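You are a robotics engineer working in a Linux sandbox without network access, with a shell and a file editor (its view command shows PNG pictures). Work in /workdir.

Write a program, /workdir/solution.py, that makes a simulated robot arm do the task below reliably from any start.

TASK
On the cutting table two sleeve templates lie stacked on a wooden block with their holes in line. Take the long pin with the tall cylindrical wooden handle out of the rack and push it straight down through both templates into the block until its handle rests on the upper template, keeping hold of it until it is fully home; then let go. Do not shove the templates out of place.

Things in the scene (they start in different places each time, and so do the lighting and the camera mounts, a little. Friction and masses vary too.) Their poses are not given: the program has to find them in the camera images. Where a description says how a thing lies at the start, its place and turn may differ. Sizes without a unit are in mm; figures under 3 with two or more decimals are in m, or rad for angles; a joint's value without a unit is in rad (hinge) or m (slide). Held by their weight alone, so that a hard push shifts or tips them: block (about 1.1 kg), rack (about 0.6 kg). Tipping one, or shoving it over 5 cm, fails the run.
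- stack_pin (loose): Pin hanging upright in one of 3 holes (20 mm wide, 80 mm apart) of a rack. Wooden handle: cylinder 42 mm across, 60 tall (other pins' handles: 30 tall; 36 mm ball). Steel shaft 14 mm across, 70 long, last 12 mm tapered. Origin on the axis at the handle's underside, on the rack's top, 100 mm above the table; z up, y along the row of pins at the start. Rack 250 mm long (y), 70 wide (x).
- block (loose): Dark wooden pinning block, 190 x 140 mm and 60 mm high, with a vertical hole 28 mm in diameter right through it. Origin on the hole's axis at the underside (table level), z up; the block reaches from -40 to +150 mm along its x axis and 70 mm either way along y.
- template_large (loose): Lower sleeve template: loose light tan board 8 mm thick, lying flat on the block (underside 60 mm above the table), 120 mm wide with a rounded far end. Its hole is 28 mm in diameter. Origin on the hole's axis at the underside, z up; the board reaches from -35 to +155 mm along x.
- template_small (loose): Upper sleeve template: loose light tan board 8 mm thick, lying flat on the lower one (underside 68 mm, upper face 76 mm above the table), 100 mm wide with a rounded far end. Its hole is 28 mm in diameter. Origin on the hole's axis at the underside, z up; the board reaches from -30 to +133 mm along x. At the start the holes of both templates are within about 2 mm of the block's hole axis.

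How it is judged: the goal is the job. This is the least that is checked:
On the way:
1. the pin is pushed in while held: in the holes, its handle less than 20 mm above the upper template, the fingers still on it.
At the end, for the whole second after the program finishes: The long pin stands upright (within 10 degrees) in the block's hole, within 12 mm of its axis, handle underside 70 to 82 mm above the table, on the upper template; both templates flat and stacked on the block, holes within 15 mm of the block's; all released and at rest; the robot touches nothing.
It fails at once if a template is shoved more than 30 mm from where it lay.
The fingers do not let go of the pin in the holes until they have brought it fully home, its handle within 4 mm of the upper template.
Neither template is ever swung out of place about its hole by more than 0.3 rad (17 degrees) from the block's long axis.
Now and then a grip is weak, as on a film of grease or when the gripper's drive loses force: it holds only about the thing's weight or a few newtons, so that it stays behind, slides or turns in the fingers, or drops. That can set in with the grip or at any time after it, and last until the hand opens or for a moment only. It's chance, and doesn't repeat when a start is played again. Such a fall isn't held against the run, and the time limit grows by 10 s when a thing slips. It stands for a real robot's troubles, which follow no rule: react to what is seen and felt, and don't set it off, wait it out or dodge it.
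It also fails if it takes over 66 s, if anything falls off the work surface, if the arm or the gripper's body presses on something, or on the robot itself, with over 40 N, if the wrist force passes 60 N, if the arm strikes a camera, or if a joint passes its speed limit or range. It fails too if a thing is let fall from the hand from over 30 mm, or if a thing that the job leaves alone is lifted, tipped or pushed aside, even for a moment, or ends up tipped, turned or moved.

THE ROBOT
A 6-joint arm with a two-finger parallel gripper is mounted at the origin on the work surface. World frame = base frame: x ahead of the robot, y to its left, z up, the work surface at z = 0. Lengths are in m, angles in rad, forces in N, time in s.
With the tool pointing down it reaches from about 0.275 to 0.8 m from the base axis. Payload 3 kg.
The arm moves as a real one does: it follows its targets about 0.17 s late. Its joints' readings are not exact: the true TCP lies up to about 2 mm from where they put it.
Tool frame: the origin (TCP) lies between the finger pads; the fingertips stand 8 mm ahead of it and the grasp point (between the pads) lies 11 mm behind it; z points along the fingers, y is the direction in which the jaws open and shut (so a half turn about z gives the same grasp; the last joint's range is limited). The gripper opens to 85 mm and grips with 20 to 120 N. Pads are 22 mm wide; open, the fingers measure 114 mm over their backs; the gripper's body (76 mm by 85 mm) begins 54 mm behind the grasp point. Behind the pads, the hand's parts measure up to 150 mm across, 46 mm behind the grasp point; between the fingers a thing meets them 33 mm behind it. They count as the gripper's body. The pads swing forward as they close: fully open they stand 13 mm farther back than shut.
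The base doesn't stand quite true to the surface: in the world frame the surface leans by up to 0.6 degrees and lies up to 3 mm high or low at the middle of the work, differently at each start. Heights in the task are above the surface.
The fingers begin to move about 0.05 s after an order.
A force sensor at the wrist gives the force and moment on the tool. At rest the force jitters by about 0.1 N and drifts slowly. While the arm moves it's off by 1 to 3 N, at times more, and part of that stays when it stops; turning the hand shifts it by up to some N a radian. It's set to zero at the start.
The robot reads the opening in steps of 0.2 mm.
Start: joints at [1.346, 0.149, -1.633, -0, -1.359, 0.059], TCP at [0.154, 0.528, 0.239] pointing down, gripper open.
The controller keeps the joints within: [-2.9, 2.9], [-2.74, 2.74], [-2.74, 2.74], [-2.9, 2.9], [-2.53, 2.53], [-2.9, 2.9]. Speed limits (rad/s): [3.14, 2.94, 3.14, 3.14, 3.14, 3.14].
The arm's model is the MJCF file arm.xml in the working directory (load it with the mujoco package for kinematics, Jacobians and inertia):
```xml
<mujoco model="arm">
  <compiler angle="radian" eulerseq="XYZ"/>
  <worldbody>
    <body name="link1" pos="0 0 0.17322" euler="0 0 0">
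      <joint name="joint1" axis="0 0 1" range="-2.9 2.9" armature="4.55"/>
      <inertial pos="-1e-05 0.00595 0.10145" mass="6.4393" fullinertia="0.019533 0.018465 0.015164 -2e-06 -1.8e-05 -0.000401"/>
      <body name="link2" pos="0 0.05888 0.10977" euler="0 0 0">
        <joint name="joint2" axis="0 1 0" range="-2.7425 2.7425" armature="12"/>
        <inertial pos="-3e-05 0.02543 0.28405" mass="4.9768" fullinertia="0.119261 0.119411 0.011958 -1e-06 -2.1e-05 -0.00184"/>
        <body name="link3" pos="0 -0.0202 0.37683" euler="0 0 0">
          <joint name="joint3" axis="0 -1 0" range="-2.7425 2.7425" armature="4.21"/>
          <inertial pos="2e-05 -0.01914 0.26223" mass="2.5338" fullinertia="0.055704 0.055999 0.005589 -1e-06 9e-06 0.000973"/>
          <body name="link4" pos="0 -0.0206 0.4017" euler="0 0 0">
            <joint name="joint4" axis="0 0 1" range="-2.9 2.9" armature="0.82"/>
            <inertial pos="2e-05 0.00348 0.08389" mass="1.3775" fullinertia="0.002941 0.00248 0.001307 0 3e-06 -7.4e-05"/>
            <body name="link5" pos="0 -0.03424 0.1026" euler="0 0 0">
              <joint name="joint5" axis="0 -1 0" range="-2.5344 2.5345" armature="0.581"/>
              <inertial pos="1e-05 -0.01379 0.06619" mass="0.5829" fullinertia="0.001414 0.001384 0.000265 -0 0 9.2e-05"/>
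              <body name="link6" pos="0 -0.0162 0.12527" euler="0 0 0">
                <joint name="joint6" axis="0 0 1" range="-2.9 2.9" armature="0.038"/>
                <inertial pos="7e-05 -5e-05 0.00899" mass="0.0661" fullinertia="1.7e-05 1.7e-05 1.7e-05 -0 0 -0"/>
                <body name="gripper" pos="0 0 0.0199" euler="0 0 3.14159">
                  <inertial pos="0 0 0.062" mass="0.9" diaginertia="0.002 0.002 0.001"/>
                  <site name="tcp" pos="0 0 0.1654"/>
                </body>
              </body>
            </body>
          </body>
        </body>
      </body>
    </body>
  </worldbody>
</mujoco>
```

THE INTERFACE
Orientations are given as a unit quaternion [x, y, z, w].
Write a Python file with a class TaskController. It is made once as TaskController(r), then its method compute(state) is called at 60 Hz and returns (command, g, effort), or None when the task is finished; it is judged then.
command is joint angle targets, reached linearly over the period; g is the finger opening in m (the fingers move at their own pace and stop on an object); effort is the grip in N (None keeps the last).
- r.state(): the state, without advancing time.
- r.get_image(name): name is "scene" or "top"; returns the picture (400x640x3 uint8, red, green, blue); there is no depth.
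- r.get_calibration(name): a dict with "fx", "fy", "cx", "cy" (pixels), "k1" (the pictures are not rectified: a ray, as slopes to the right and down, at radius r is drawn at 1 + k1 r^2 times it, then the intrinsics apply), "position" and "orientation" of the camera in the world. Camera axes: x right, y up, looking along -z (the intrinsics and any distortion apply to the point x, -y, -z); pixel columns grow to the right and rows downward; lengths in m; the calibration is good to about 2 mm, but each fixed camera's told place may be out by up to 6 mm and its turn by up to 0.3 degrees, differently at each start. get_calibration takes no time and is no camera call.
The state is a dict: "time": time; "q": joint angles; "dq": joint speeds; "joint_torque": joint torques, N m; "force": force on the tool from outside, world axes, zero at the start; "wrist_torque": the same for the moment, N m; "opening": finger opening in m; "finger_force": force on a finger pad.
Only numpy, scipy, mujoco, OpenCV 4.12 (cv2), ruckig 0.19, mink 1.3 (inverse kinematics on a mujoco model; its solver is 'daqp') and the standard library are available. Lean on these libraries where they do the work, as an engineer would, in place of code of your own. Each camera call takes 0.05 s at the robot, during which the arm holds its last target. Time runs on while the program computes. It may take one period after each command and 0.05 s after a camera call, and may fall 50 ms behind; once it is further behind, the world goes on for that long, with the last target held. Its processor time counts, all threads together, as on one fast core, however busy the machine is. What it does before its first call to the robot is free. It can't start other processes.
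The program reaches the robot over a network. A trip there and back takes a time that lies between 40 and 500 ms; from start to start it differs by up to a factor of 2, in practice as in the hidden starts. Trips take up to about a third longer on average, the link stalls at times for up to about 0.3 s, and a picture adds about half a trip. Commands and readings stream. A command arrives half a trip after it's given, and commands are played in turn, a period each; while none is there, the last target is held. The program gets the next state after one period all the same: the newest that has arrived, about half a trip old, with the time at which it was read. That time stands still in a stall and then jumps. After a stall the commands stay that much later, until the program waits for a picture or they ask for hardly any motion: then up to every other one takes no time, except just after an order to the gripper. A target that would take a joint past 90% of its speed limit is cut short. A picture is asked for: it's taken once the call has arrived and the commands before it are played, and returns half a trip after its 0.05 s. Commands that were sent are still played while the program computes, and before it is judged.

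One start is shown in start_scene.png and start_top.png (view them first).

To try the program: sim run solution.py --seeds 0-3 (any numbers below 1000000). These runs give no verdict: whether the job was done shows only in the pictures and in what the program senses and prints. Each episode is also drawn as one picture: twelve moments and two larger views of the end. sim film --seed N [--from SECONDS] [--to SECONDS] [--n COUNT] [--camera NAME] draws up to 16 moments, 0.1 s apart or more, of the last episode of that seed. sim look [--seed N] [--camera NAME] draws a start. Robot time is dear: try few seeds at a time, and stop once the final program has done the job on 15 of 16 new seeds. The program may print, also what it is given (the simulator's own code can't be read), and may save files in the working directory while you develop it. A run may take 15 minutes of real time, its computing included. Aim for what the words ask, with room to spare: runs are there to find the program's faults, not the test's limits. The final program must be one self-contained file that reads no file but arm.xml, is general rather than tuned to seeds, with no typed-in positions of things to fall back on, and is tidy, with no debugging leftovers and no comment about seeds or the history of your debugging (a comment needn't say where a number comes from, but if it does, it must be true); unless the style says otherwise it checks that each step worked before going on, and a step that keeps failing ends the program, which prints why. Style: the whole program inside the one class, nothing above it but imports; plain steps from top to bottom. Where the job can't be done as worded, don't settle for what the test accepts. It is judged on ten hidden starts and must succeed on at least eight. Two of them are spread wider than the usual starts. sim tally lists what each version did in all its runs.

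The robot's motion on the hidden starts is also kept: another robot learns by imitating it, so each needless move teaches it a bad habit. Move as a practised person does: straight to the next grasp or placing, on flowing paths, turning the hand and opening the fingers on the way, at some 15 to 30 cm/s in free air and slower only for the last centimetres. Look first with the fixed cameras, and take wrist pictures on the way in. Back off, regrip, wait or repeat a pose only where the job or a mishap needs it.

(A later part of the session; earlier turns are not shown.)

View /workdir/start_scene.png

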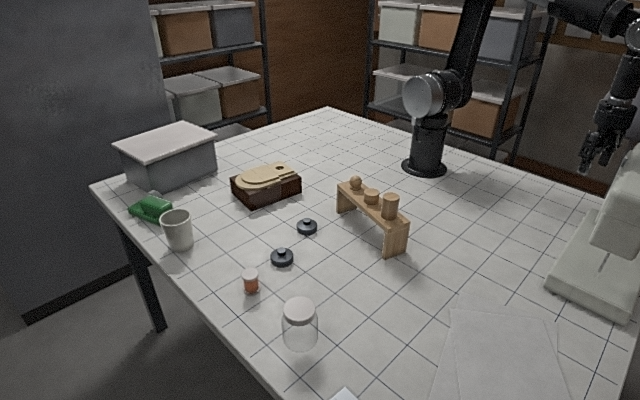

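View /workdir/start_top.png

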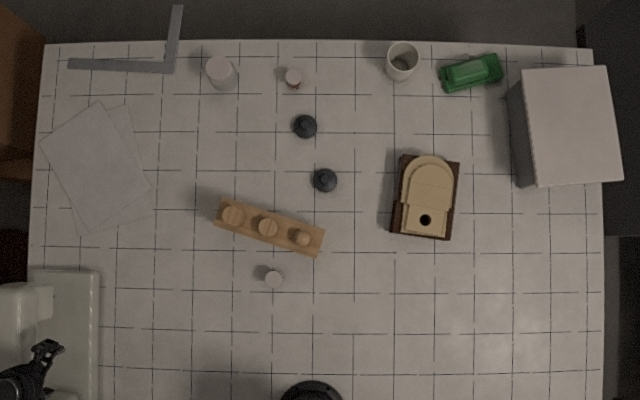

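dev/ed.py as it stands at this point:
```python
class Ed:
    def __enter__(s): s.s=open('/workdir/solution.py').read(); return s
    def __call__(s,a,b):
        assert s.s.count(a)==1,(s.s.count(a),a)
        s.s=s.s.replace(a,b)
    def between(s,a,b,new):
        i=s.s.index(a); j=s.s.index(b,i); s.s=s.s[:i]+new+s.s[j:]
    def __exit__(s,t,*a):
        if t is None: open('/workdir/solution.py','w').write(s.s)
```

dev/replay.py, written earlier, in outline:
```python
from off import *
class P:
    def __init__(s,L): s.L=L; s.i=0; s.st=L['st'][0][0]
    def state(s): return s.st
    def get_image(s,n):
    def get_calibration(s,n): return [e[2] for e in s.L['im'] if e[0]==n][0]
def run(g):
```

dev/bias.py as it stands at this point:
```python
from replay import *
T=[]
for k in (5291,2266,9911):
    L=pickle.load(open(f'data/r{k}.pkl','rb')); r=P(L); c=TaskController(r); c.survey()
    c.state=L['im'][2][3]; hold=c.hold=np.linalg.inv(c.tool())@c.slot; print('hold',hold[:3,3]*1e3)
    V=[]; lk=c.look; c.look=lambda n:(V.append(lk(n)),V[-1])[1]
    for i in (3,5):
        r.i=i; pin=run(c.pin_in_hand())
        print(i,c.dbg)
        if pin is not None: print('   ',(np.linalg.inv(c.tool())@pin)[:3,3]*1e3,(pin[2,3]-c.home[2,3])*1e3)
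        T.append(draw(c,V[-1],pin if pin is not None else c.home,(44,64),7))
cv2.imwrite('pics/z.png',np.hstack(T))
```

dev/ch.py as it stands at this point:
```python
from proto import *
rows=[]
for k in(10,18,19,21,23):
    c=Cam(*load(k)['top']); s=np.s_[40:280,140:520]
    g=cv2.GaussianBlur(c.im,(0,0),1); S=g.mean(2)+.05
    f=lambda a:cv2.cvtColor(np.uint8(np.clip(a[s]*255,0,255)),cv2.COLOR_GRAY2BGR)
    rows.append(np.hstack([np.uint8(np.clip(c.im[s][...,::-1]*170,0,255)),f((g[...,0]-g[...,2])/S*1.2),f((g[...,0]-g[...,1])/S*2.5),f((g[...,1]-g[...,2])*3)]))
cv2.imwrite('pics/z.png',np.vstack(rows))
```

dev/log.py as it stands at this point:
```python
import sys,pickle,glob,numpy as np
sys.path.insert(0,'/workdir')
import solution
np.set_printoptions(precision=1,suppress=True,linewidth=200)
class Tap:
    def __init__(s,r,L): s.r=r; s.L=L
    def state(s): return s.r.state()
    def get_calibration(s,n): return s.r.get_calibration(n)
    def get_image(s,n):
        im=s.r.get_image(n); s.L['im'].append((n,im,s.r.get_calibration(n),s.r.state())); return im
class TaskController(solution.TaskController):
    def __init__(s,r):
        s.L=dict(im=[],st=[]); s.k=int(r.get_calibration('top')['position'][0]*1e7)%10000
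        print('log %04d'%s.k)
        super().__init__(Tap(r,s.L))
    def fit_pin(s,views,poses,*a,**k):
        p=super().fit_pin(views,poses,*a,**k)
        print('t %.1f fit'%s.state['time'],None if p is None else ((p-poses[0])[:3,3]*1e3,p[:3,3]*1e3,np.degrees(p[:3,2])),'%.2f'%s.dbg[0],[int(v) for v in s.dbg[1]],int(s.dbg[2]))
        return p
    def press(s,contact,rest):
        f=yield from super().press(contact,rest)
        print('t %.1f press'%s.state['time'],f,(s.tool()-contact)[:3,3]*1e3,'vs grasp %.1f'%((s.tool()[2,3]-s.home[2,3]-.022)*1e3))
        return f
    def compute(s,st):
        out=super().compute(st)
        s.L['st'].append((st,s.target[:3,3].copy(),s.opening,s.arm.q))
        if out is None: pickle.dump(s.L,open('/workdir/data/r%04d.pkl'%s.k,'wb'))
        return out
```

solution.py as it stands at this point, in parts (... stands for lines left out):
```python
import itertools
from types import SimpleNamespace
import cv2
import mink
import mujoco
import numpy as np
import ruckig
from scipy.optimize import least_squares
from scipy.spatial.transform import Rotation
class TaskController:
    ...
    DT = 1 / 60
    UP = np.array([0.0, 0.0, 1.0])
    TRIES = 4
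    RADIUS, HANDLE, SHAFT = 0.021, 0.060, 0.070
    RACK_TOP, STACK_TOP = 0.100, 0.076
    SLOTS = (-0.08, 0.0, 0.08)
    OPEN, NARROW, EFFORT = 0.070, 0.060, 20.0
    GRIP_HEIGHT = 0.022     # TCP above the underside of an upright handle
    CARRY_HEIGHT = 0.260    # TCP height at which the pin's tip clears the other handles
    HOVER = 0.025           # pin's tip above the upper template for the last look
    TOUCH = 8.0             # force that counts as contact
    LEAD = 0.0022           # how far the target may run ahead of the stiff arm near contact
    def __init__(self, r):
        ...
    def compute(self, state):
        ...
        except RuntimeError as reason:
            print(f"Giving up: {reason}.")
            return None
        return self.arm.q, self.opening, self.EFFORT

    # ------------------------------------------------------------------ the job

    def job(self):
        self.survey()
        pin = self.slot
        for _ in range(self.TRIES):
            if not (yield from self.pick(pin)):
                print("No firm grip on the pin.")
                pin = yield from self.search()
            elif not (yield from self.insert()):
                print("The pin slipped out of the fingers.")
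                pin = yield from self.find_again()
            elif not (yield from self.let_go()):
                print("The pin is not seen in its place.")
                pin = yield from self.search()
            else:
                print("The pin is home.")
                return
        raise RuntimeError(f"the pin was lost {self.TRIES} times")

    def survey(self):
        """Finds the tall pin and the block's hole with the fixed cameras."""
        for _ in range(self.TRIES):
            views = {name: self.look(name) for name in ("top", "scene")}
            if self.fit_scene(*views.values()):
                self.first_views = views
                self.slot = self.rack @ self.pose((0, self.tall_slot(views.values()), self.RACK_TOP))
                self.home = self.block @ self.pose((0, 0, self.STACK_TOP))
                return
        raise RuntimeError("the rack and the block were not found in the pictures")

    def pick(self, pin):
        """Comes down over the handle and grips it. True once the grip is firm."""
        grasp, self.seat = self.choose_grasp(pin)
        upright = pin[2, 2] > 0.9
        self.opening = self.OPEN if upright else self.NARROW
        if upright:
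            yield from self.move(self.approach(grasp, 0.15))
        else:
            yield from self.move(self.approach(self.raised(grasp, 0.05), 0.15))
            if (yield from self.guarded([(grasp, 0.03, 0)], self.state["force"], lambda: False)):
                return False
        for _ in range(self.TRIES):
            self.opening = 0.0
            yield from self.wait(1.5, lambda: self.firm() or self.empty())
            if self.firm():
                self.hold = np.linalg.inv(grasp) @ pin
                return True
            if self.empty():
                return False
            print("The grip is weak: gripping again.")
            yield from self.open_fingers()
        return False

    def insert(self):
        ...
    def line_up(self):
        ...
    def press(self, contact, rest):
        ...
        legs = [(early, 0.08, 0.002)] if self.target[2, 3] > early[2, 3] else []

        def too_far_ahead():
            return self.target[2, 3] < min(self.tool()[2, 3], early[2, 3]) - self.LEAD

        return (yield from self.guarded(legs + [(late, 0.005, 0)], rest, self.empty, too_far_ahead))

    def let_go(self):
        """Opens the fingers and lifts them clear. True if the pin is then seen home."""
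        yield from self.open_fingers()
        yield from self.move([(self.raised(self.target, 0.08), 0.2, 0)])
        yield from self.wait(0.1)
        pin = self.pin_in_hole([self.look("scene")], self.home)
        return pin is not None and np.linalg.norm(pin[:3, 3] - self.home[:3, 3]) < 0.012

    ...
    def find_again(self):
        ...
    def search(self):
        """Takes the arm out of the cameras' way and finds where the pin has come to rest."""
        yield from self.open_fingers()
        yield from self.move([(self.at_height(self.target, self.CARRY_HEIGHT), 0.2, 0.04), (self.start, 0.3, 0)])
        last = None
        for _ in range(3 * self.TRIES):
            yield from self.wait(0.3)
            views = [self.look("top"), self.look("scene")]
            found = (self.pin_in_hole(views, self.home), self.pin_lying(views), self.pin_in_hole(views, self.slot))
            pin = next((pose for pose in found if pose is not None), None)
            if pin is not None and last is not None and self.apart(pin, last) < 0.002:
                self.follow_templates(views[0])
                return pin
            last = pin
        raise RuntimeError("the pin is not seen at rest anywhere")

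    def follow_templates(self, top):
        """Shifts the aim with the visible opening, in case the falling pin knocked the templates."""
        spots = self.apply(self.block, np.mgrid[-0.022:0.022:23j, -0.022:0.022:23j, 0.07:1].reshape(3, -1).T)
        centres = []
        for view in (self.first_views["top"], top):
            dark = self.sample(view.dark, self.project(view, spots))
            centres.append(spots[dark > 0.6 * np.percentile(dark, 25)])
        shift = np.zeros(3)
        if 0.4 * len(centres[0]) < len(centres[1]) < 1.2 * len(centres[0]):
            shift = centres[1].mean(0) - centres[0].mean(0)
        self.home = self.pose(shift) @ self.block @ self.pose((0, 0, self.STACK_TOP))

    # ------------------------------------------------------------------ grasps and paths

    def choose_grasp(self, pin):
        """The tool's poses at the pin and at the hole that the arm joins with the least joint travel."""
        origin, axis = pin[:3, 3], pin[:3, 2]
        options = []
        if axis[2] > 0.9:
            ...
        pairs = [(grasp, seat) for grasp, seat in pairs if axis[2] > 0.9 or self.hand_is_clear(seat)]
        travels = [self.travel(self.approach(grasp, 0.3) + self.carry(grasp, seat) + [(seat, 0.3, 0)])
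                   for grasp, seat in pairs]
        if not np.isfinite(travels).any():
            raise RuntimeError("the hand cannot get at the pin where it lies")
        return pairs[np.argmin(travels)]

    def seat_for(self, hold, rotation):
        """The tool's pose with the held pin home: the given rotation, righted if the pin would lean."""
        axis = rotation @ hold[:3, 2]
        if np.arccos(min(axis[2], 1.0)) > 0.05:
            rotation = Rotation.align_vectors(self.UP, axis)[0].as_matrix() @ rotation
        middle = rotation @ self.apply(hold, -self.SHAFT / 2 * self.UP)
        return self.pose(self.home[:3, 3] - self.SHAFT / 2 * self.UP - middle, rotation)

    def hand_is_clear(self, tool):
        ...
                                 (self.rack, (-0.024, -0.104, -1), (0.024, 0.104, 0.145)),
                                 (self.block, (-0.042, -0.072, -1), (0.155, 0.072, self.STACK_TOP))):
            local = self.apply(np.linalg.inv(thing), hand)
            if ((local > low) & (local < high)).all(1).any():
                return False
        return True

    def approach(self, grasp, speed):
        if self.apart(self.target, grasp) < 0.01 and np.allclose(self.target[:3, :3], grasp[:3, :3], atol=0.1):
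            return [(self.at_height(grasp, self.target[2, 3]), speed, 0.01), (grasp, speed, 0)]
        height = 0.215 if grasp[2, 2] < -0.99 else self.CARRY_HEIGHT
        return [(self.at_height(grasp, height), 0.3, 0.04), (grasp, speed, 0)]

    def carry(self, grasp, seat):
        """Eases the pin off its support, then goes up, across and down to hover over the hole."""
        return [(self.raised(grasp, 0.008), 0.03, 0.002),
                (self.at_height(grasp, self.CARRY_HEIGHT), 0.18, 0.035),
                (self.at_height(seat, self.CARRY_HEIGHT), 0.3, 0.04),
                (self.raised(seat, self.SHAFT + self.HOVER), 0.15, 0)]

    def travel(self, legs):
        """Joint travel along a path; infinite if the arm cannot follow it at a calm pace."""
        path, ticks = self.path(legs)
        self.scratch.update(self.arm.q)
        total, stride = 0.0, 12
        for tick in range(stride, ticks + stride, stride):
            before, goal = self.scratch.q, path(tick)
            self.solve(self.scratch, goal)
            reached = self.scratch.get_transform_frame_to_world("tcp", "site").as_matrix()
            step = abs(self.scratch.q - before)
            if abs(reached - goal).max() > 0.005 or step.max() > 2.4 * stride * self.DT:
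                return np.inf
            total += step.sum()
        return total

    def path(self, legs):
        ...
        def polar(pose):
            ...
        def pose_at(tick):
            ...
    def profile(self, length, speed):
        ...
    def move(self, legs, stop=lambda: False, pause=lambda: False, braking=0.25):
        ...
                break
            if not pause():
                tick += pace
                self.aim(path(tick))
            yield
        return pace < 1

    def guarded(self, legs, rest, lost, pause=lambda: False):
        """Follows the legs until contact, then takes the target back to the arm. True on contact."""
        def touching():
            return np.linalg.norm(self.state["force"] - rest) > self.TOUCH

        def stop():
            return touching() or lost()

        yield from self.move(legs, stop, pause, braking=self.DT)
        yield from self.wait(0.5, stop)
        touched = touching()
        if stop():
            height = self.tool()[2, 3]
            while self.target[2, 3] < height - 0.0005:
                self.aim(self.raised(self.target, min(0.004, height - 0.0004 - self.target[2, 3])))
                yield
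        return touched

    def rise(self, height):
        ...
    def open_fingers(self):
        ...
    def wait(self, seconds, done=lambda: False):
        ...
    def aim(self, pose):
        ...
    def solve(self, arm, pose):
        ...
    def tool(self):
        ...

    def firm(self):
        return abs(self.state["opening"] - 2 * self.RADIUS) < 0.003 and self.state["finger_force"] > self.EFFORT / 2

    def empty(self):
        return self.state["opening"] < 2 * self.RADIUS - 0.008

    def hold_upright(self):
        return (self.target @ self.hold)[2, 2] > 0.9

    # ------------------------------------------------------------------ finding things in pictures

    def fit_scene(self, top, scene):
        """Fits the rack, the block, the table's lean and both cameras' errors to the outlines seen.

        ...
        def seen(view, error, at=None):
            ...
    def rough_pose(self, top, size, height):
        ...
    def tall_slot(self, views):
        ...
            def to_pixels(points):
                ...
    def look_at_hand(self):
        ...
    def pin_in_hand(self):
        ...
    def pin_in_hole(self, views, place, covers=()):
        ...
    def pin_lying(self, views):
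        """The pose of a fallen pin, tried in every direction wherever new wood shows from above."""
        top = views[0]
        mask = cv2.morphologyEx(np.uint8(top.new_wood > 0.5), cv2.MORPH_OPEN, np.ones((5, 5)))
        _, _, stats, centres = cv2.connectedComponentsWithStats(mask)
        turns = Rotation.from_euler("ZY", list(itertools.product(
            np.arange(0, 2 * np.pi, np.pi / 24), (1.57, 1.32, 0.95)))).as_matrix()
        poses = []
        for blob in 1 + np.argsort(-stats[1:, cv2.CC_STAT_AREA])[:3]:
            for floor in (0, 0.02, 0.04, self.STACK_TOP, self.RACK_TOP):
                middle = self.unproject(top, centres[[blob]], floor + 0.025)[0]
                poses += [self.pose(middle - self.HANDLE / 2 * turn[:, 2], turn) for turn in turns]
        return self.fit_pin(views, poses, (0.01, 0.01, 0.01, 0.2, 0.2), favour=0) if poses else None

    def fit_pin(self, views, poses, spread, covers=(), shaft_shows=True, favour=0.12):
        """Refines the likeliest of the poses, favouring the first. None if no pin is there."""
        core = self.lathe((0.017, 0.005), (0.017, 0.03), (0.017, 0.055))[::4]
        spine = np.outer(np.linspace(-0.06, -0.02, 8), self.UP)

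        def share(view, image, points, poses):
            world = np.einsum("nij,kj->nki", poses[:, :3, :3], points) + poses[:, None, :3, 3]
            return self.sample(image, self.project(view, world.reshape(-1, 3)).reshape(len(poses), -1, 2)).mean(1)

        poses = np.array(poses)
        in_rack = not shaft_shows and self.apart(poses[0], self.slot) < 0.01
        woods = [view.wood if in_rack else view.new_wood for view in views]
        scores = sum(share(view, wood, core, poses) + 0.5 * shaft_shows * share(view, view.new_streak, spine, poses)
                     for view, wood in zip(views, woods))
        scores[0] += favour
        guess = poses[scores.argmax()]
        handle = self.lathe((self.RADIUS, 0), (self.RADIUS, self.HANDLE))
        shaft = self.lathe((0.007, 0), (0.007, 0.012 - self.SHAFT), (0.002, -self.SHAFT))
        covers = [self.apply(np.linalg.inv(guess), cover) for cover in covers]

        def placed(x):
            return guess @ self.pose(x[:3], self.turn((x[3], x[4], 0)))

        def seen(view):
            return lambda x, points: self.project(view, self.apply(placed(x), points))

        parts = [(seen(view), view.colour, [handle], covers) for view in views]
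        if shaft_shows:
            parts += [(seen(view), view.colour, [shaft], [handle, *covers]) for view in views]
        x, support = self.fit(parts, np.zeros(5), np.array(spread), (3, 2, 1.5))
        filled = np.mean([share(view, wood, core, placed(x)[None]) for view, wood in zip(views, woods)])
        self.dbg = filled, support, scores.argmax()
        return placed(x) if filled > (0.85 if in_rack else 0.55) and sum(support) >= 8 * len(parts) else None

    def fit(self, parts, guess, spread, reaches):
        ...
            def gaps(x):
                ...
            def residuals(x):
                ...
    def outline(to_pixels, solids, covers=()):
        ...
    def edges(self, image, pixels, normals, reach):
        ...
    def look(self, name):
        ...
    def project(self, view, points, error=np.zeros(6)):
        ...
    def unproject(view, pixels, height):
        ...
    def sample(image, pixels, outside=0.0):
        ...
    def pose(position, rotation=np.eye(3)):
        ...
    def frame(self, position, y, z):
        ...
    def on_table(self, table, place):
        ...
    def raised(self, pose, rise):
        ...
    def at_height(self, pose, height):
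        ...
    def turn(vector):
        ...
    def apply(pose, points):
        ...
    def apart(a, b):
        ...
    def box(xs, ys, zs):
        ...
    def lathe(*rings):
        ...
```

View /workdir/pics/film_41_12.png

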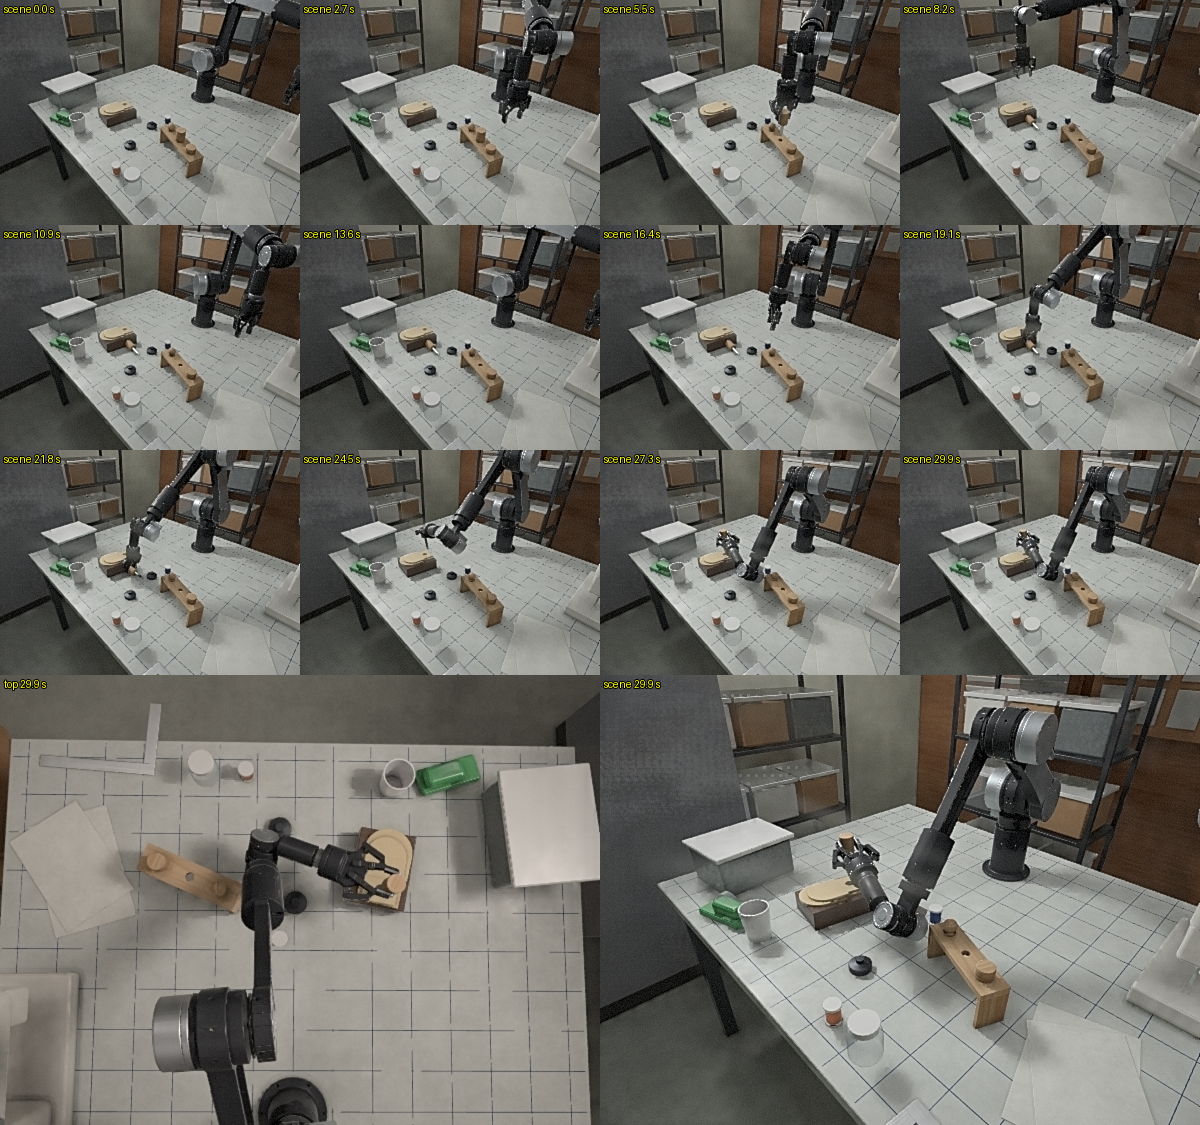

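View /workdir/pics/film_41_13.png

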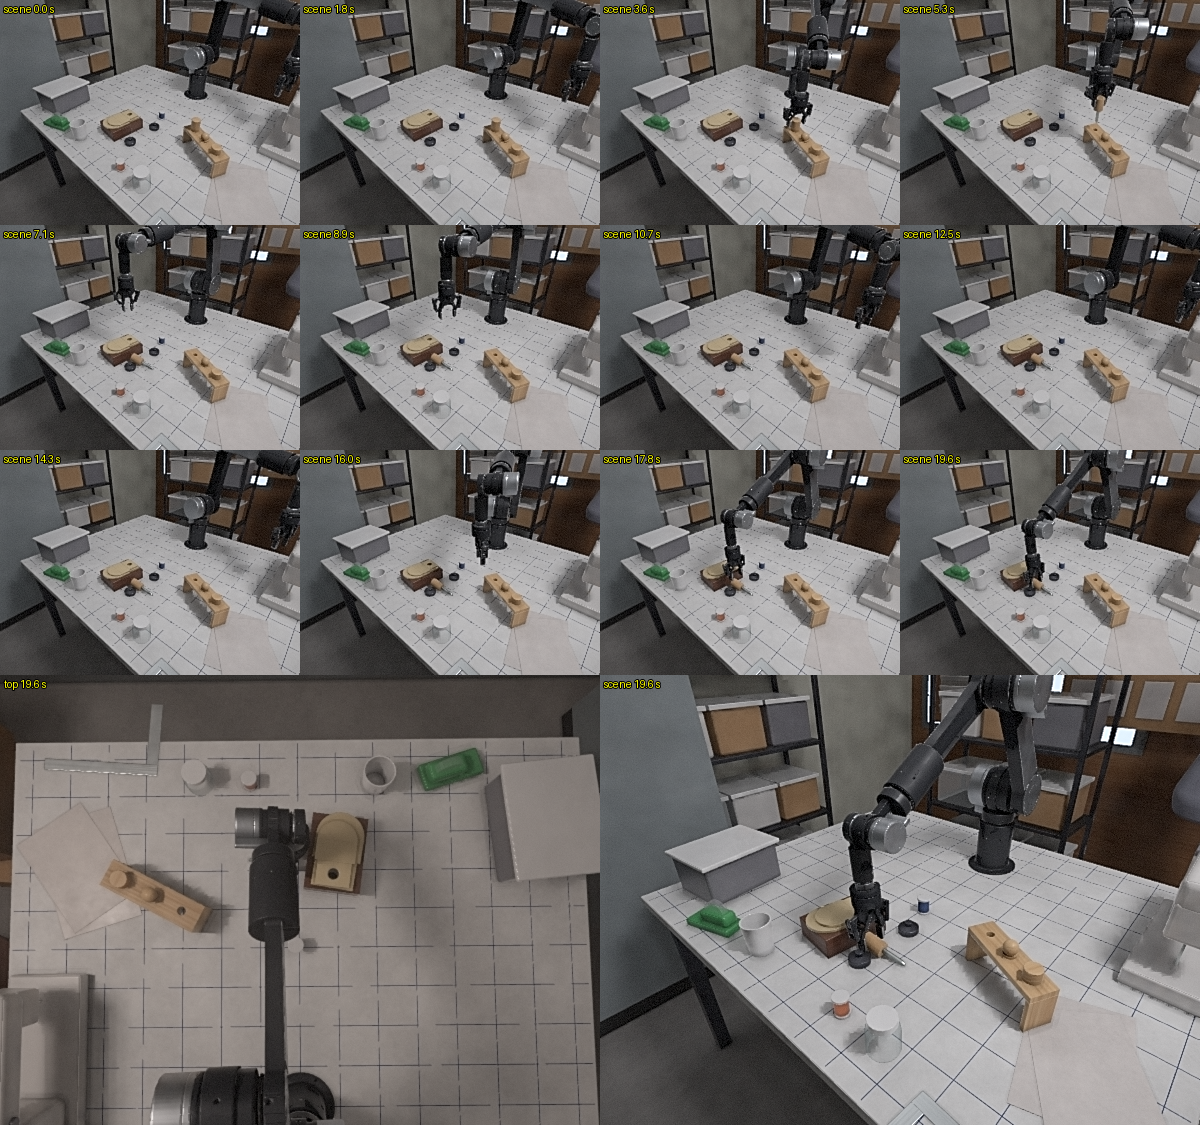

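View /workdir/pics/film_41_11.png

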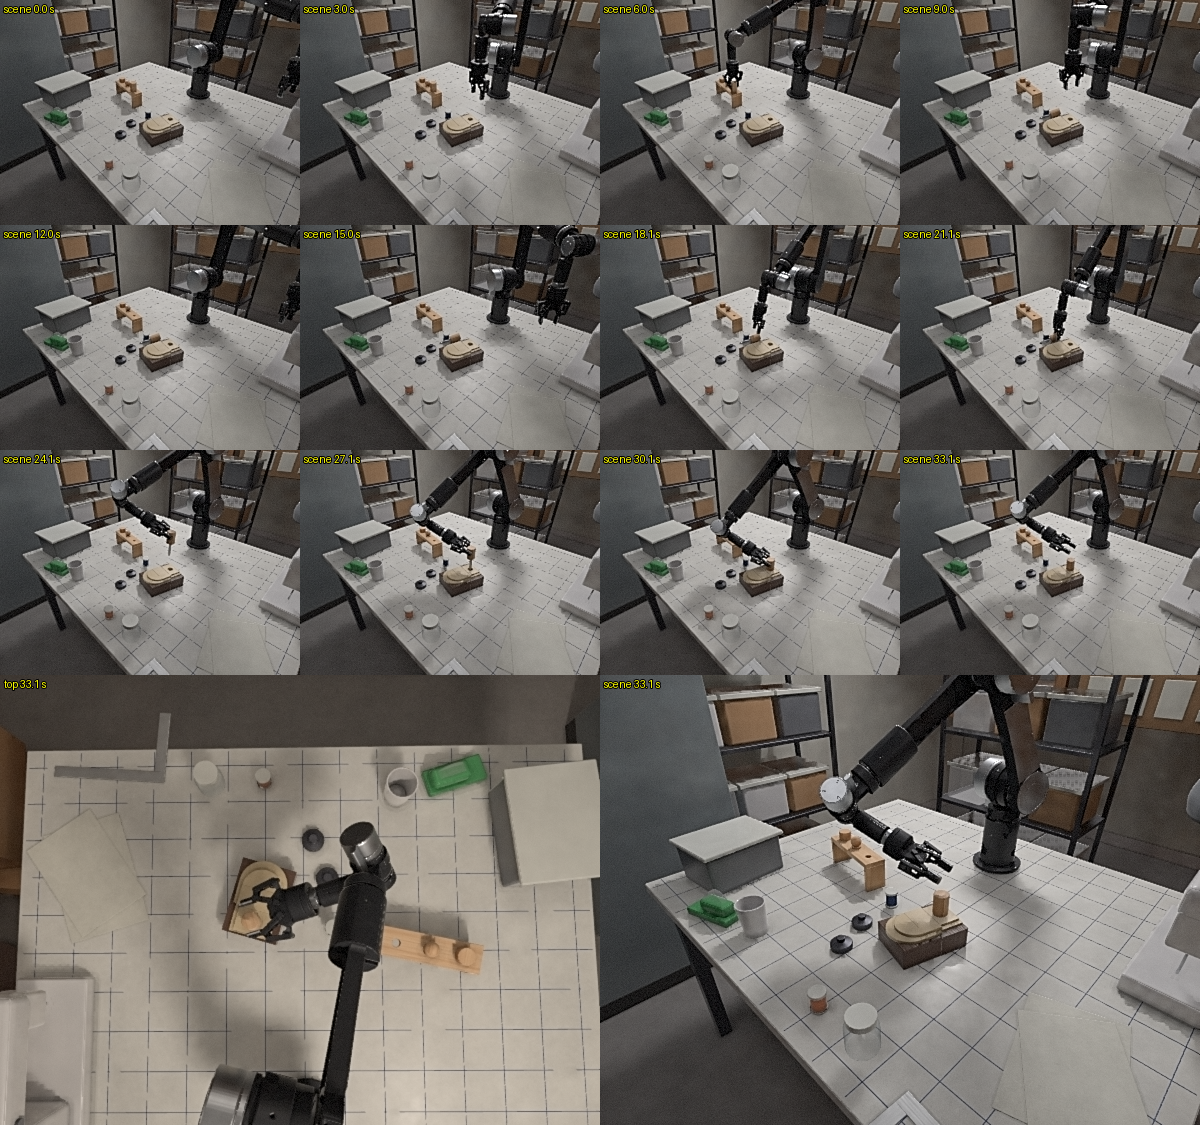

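```bash
cd /workdir; python - <<'E'
import sys; sys.path.insert(0,'dev')
from ed import Ed
with Ed() as e:
    e.between("    def job(self):","    def survey(self):",'''    def job(self):
        self.survey()
        pin = self.slot
        for _ in range(self.TRIES):
            yield from self.reach(pin)
            if (yield from self.take(pin)) and (yield from self.push_home()):
                if (yield from self.let_go()):
                    print("The pin is home.")
                    return
                print("The pin is not seen in its place: looking for it.")
                pin = yield from self.search()
            else:
                print("The pin is not in the fingers: looking for it.")
                pin = yield from self.find_again()
        raise RuntimeError(f"the pin was lost {self.TRIES} times")

''')
    e.between("    def pick(self, pin):","    def let_go(self):",'''    def reach(self, pin):
        """Brings the open fingers down round the handle."""
        if pin[2, 2] < 0.9:
            yield from self.reach_lying(pin)
            return
        grip, across = pin[:3, 3] + self.GRIP_HEIGHT * self.UP, self.rack[:3, 0]
        grasps = [self.frame(grip, jaws, -self.UP) for jaws in (across, -across)]
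        choice = self.easiest(pin, [(grasp, grasp[:3, :3]) for grasp in grasps])
        if choice is None:
            raise RuntimeError("the pin or the hole is out of reach")
        grasp, self.seat = choice
        self.opening = self.OPEN
        yield from self.move(self.approach(grasp))

    def take(self, pin):
        """Grips the handle and carries the pin over the hole. False if it is not in the fingers."""
        grasp = self.target
        self.hold = np.linalg.inv(grasp) @ pin

        def failing():
            just_lifted = self.target[2, 3] < grasp[2, 3] + 0.02
            return self.empty() or (just_lifted and not self.firm())

        for _ in range(self.TRIES):
            self.opening = 0.0
            yield from self.wait(1.5, lambda: self.firm() or self.empty())
            if self.firm() and (self.in_block(pin) or not (yield from self.move(self.carry(grasp, self.seat), failing))):
                return True
            if self.empty():
                return False
            print("The grip is weak: gripping again.")
            yield from self.feel([(grasp, 0.02, 0)], grasp)
            yield from self.open_fingers()
        raise RuntimeError("the fingers get no firm grip on the pin")

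    def push_home(self):
        """Pushes the pin down until its handle rests on the templates. False if it leaves the fingers."""
        sight = self.first_views["scene"].position - self.home[:3, 3]
        sight = sight * [1, 1, 0] / np.hypot(*sight[:2])
        for offset in (0.0, 0.007, -0.007):     # the scene camera is least sure along its line of sight
            if self.in_block(self.target @ self.hold):
                sure, seat = True, self.at_height(self.target, self.seat[2, 3])
            else:
                sure = (yield from self.line_up()) and not offset
                seat = self.pose(offset * sight) @ self.seat
            caught = not sure and (yield from self.press(self.raised(seat, self.SHAFT)))
            felt = not caught and (yield from self.press(seat))
            if self.empty():
                return False
            if felt and abs(self.tool()[2, 3] - seat[2, 3]) < 0.005:
                return True
            scene, covers = yield from self.look_at_hand()
            pin = self.pin_in_hole([scene], self.home, covers)
            if pin is not None and pin[2, 3] < self.home[2, 3] + 0.003:
                return True
            print("The pin did not go home: lining up again.")
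            if (yield from self.move([(self.hover(self.seat), 0.1, 0)], self.empty)):
                return False
        raise RuntimeError("the pin does not go into the holes")

    def line_up(self):
        """Looks how the pin sits in the fingers and aims it. True if it is seen hanging as it was taken."""
        for earlier_looks in range(self.TRIES):
            pin = yield from self.pin_in_hand()
            if pin is None or self.empty():
                return False
            expected, self.hold = self.seat, np.linalg.inv(self.tool()) @ pin
            self.seat = self.seat_for(self.hold, expected[:3, :3])
            if self.apart(self.seat, expected) < 0.006 and np.allclose(self.seat[:3, :3], expected[:3, :3]):
                return not earlier_looks and self.seat[2, 2] < -0.99
            print("The pin has shifted in the fingers: correcting.")
            yield from self.move([(self.hover(self.seat), 0.1, 0)], self.empty)
        raise RuntimeError("the pin cannot be lined up with the hole")

    def press(self, contact):
        """Goes down to where contact is expected and feels for it over the last millimetres."""
        early, late = self.raised(contact, 0.004), self.raised(contact, -0.005)
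        legs = [leg for leg in ((early, 0.08, 0.002), (late, 0.006, 0)) if leg[0][2, 3] < self.target[2, 3]]
        return bool(legs) and (yield from self.feel(legs, early))

''')
    e('''        return pin is not None and np.linalg.norm(pin[:3, 3] - self.home[:3, 3]) < 0.012
''','''        return pin is not None and self.in_block(pin) and pin[2, 3] < self.home[2, 3] + 0.006
''')
    e("                self.follow_templates(views[0])\n","                self.top = views[0]\n                self.follow_templates()\n")
    e("self.apart(pin, last) < 0.002","self.apart(pin, last) < 0.003")
    e("def follow_templates(self, top):","def follow_templates(self):")
    e('(self.first_views["top"], top)','(self.first_views["top"], self.top)')
    e.between("    # ------------------------------------------------------------------ grasps and paths","    def seat_for",'''    def reach_lying(self, pin):
        """Feels its way down round a fallen pin, trying another grasp if something is in the way."""
        self.opening = self.NARROW
        for grasp, self.seat in itertools.islice(self.slanted_grasps(pin), self.TRIES):
            above = self.raised(grasp, 0.035)
            yield from self.move(self.approach(above))
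            yield from self.wait(0.4)
            if not (yield from self.feel([(grasp, 0.02, 0)], above)):
                return
            print("Something is in the way of the fingers.")
            yield from self.rise(grasp[2, 3] + 0.08)
        raise RuntimeError("the hand cannot get at the pin where it lies")

    def slanted_grasps(self, pin):
        """Grasps of a lying pin with their poses at the hole, those with bare table under the fingers first.

        The hand slants one way to take the pin and the other way when the pin hangs upright.
        """
        origin, axis = pin[:3, 3], pin[:3, 2]
        side = np.cross(axis, self.UP) / np.hypot(*axis[:2])
        sight = self.first_views["scene"].position - self.home[:3, 3]
        sight /= np.linalg.norm(sight)
        fingers = np.mgrid[-0.012:0.012:5j, 0.028:0.042:4j, -0.015:0.005:4j].reshape(3, -1).T
        fingers = np.vstack([fingers, fingers * [1, -1, 1]])

        def clutter(grasp):
            dark = self.sample(self.top.dark, self.project(self.top, self.apply(grasp, fingers)))
            return round(np.clip((dark + 0.6) / 0.2, 0, 1).mean() * 30)

        grasps = []
        for slant, grip in itertools.product((0.7, 0.95, 1.2), (0.036, 0.046, 0.026)):
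            along = -np.cos(slant) * axis + np.sin(slant) * np.cross(axis, side)
            grasps.append(self.frame(origin + grip * axis + 0.003 * along, side, along))
        for grasp in sorted(filter(self.hand_is_clear, grasps), key=clutter):
            options = []
            for flip, bearing in itertools.product((0, np.pi), np.arange(8) * np.pi / 4):
                flipped = grasp @ self.pose((0, 0, 0), self.turn(flip * self.UP))
                heading = (np.cos(bearing), np.sin(bearing), 0)
                righting = Rotation.align_vectors([self.UP, heading], [axis, grasp[:3, 2]], [np.inf, 1])[0]
                rotation = righting.as_matrix() @ flipped[:3, :3]
                pin_shows = rotation[:, 2] @ sight > -0.4 and abs(rotation[:, 1] @ sight) < 0.7
                if pin_shows and self.hand_is_clear(self.seat_for(np.linalg.inv(flipped) @ pin, rotation)):
                    options.append((flipped, rotation))
            choice = self.easiest(pin, options)
            if choice is not None:
                yield choice

    # ------------------------------------------------------------------ grasps and paths

    def easiest(self, pin, options):
        """Of (grasp, rotation at the hole), the tool's two poses that take the least joint travel, or None."""
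        pairs = [(grasp, self.seat_for(np.linalg.inv(grasp) @ pin, rotation)) for grasp, rotation in options]
        travels = [self.travel(self.approach(grasp) + self.carry(grasp, seat) + [(seat, 0.3, 0)])
                   for grasp, seat in pairs]
        return pairs[np.argmin(travels)] if np.isfinite(travels).any() else None

''')
    e.between("    def approach(self, grasp, speed):","    def travel(",'''    def approach(self, grasp):
        """Across above the things on the table, then down."""
        if self.apart(self.target, grasp) < 0.05:
            return [(self.at_height(grasp, self.target[2, 3]), 0.15, 0.005), (grasp, 0.15, 0)]
        height = 0.215 if grasp[2, 2] < -0.999 else self.CARRY_HEIGHT
        return [(self.at_height(grasp, height), 0.3, 0.04), (grasp, 0.15, 0)]

    def carry(self, grasp, seat):
        """Eases the pin off its support, then goes up, across and down to hover over the hole."""
        return [(self.raised(grasp, 0.008), 0.03, 0.002),
                (self.at_height(grasp, self.CARRY_HEIGHT), 0.18, 0.035),
                (self.at_height(seat, self.CARRY_HEIGHT), 0.3, 0.04),
                (self.hover(seat), 0.15, 0)]

    def hover(self, seat):
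        return self.raised(seat, self.SHAFT + self.HOVER)

''')
    e.between("    def guarded(","        touched = touching()",'''    def feel(self, legs, early):
        """Follows the legs down until contact, then takes the target back to the arm. True on contact.

        Below the early pose the target waits for the arm, which bounds the force however late the link is.
        """
        rest, holding = self.state["force"], self.opening == 0

        def touching():
            return np.linalg.norm(self.state["force"] - rest) > self.TOUCH

        def stop():
            return touching() or (holding and self.empty())

        def too_far_ahead():
            return self.target[2, 3] < min(self.tool()[2, 3], early[2, 3]) - self.LEAD

        yield from self.move(legs, stop, too_far_ahead, braking=self.DT)
        yield from self.wait(0.5, stop)
''')
    e('''            yield from self.feel([(grasp, 0.02, 0)], grasp)
''','''            yield from self.feel([(grasp, 0.02, 0)], self.target)
''')
    e('''    def hold_upright(self):
        return (self.target @ self.hold)[2, 2] > 0.9
''','''    def in_block(self, pin):
        return self.apart(pin, self.home) < 0.012 and pin[2, 2] > 0.9 and pin[2, 3] < self.home[2, 3] + 0.06
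''')
    e.between("        turns = Rotation.from_euler(","        return self.fit_pin(views, poses, (0.01",'''        poses = []
        for blob, floor, slope in itertools.product(1 + np.argsort(-stats[1:, cv2.CC_STAT_AREA])[:3],
                                                    (0, 0.02, self.STACK_TOP, self.RACK_TOP), (-0.3, 0, 0.25, 0.6)):
            on_rim = self.RADIUS * np.cos(slope) + self.HANDLE / 2 * abs(np.sin(slope))
            on_tip = (self.SHAFT + self.HANDLE / 2) * np.sin(slope)
            middle = self.unproject(top, centres[[blob]], floor + max(on_rim, on_tip))[0]
            for bearing in np.arange(48) * np.pi / 24:
                turn = self.turn(bearing * self.UP) @ self.turn((0, np.pi / 2 - slope, 0))
                poses.append(self.pose(middle - self.HANDLE / 2 * turn[:, 2], turn))
''')
    e("(0.01, 0.01, 0.01, 0.2, 0.2), favour=0","(0.01, 0.01, 0.01, 0.1, 0.1), favour=0")
    e("self.dbg = filled, support, scores.argmax()\n        return placed(x) if filled > (0.85 if in_rack else 0.55) and sum(support) >= 8 * len(parts) else None",
      "self.dbg = filled, support, scores.argmax(), scores[0] - scores[1:].max()\n        outlined = sum(support) >= 8 * len(parts) and support[0] >= 6\n        return placed(x) if outlined and filled > (0.85 if in_rack else 0.55) else None")
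E
sed -i 's/def press(s,contact,rest)/def press(s,contact)/; s/press(contact,rest)/press(contact)/; s/int(s.dbg\[2\]))/int(s.dbg[2]),"%.2f"%s.dbg[3])/' dev/log.py
cat > dev/ly.py <<'E'
from replay import *
T=[]
for k in sys.argv[1:]:
    L=pickle.load(open(f'data/r{k}.pkl','rb')); r=P(L); c=TaskController(r); c.survey()
    idx=[i for i,e in enumerate(L['im']) if e[0]=='top'][1:]
    for i in idx[:2]:
        r.i=i; V=[c.look('top'),c.look('scene')]; t=time.time(); pin=c.pin_lying(V); print(k,c.dbg,time.time()-t)
        if pin is None: continue
        print(pin[:3,3]*1e3,np.degrees(np.arcsin(pin[2,2])))
    T+=[draw(c,v,pin,(90,90),4) for v in V]
    c.top=V[0]; h=c.home; c.follow_templates(); print('shift',(c.home-h)[:3,3]*1e3); t=time.time()
    for g,s in c.slanted_grasps(pin): print(g[:3,2],s[:3,2],round(time.time()-t,2))
cv2.imwrite('pics/z.png',np.hstack(T))
E
python dev/ly.py 9104 1727
```

View /workdir/pics/z.png

```text
9104 (np.float32(0.99126816), [np.int64(25), np.int64(18), np.int64(12), np.int64(11)], np.int64(117), np.float32(-1.0545919)) 0.13653874397277832
[455.95 -37.66  16.98] 13.035386578901182
9104 (np.float32(0.9881991), [np.int64(22), np.int64(17), np.int64(11), np.int64(11)], np.int64(117), np.float32(-1.039746)) 0.1541428565979004
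[455.38 -38.37  16.55] 12.159625330898164
shift [-0.1   0.18  0.  ]
[ 0.55 -0.28 -0.79] [ 0.46  0.46 -0.76] 0.2
[ 0.35 -0.18 -0.92] [ 0.    0.81 -0.58] 0.37
[ 0.14 -0.07 -0.99] [ 0.    0.93 -0.36] 0.54
[ 0.55 -0.28 -0.79] [ 0.46  0.46 -0.76] 0.72
[ 0.55 -0.28 -0.79] [-0.    0.64 -0.76] 0.9
[ 0.35 -0.18 -0.92] [ 0.    0.81 -0.58] 1.05
[ 0.35 -0.18 -0.92] [ 0.    0.81 -0.58] 1.2
[ 0.14 -0.07 -0.99] [ 0.    0.93 -0.36] 1.35
[ 0.14 -0.07 -0.99] [ 0.    0.93 -0.36] 1.5
1727 (np.float32(0.9486278), [np.int64(17), np.int64(20), np.int64(19), np.int64(3)], np.int64(82), np.float32(-1.309593)) 0.18402695655822754
[592.66 -82.98  20.63] 2.558236134186674
1727 (np.float32(0.9535854), [np.int64(17), np.int64(21), np.int64(20), np.int64(3)], np.int64(82), np.float32(-1.2648331)) 0.18013620376586914
[592.54 -83.48  19.91] 2.130547677300474
shift [ 0.01 -0.15  0.  ]
```

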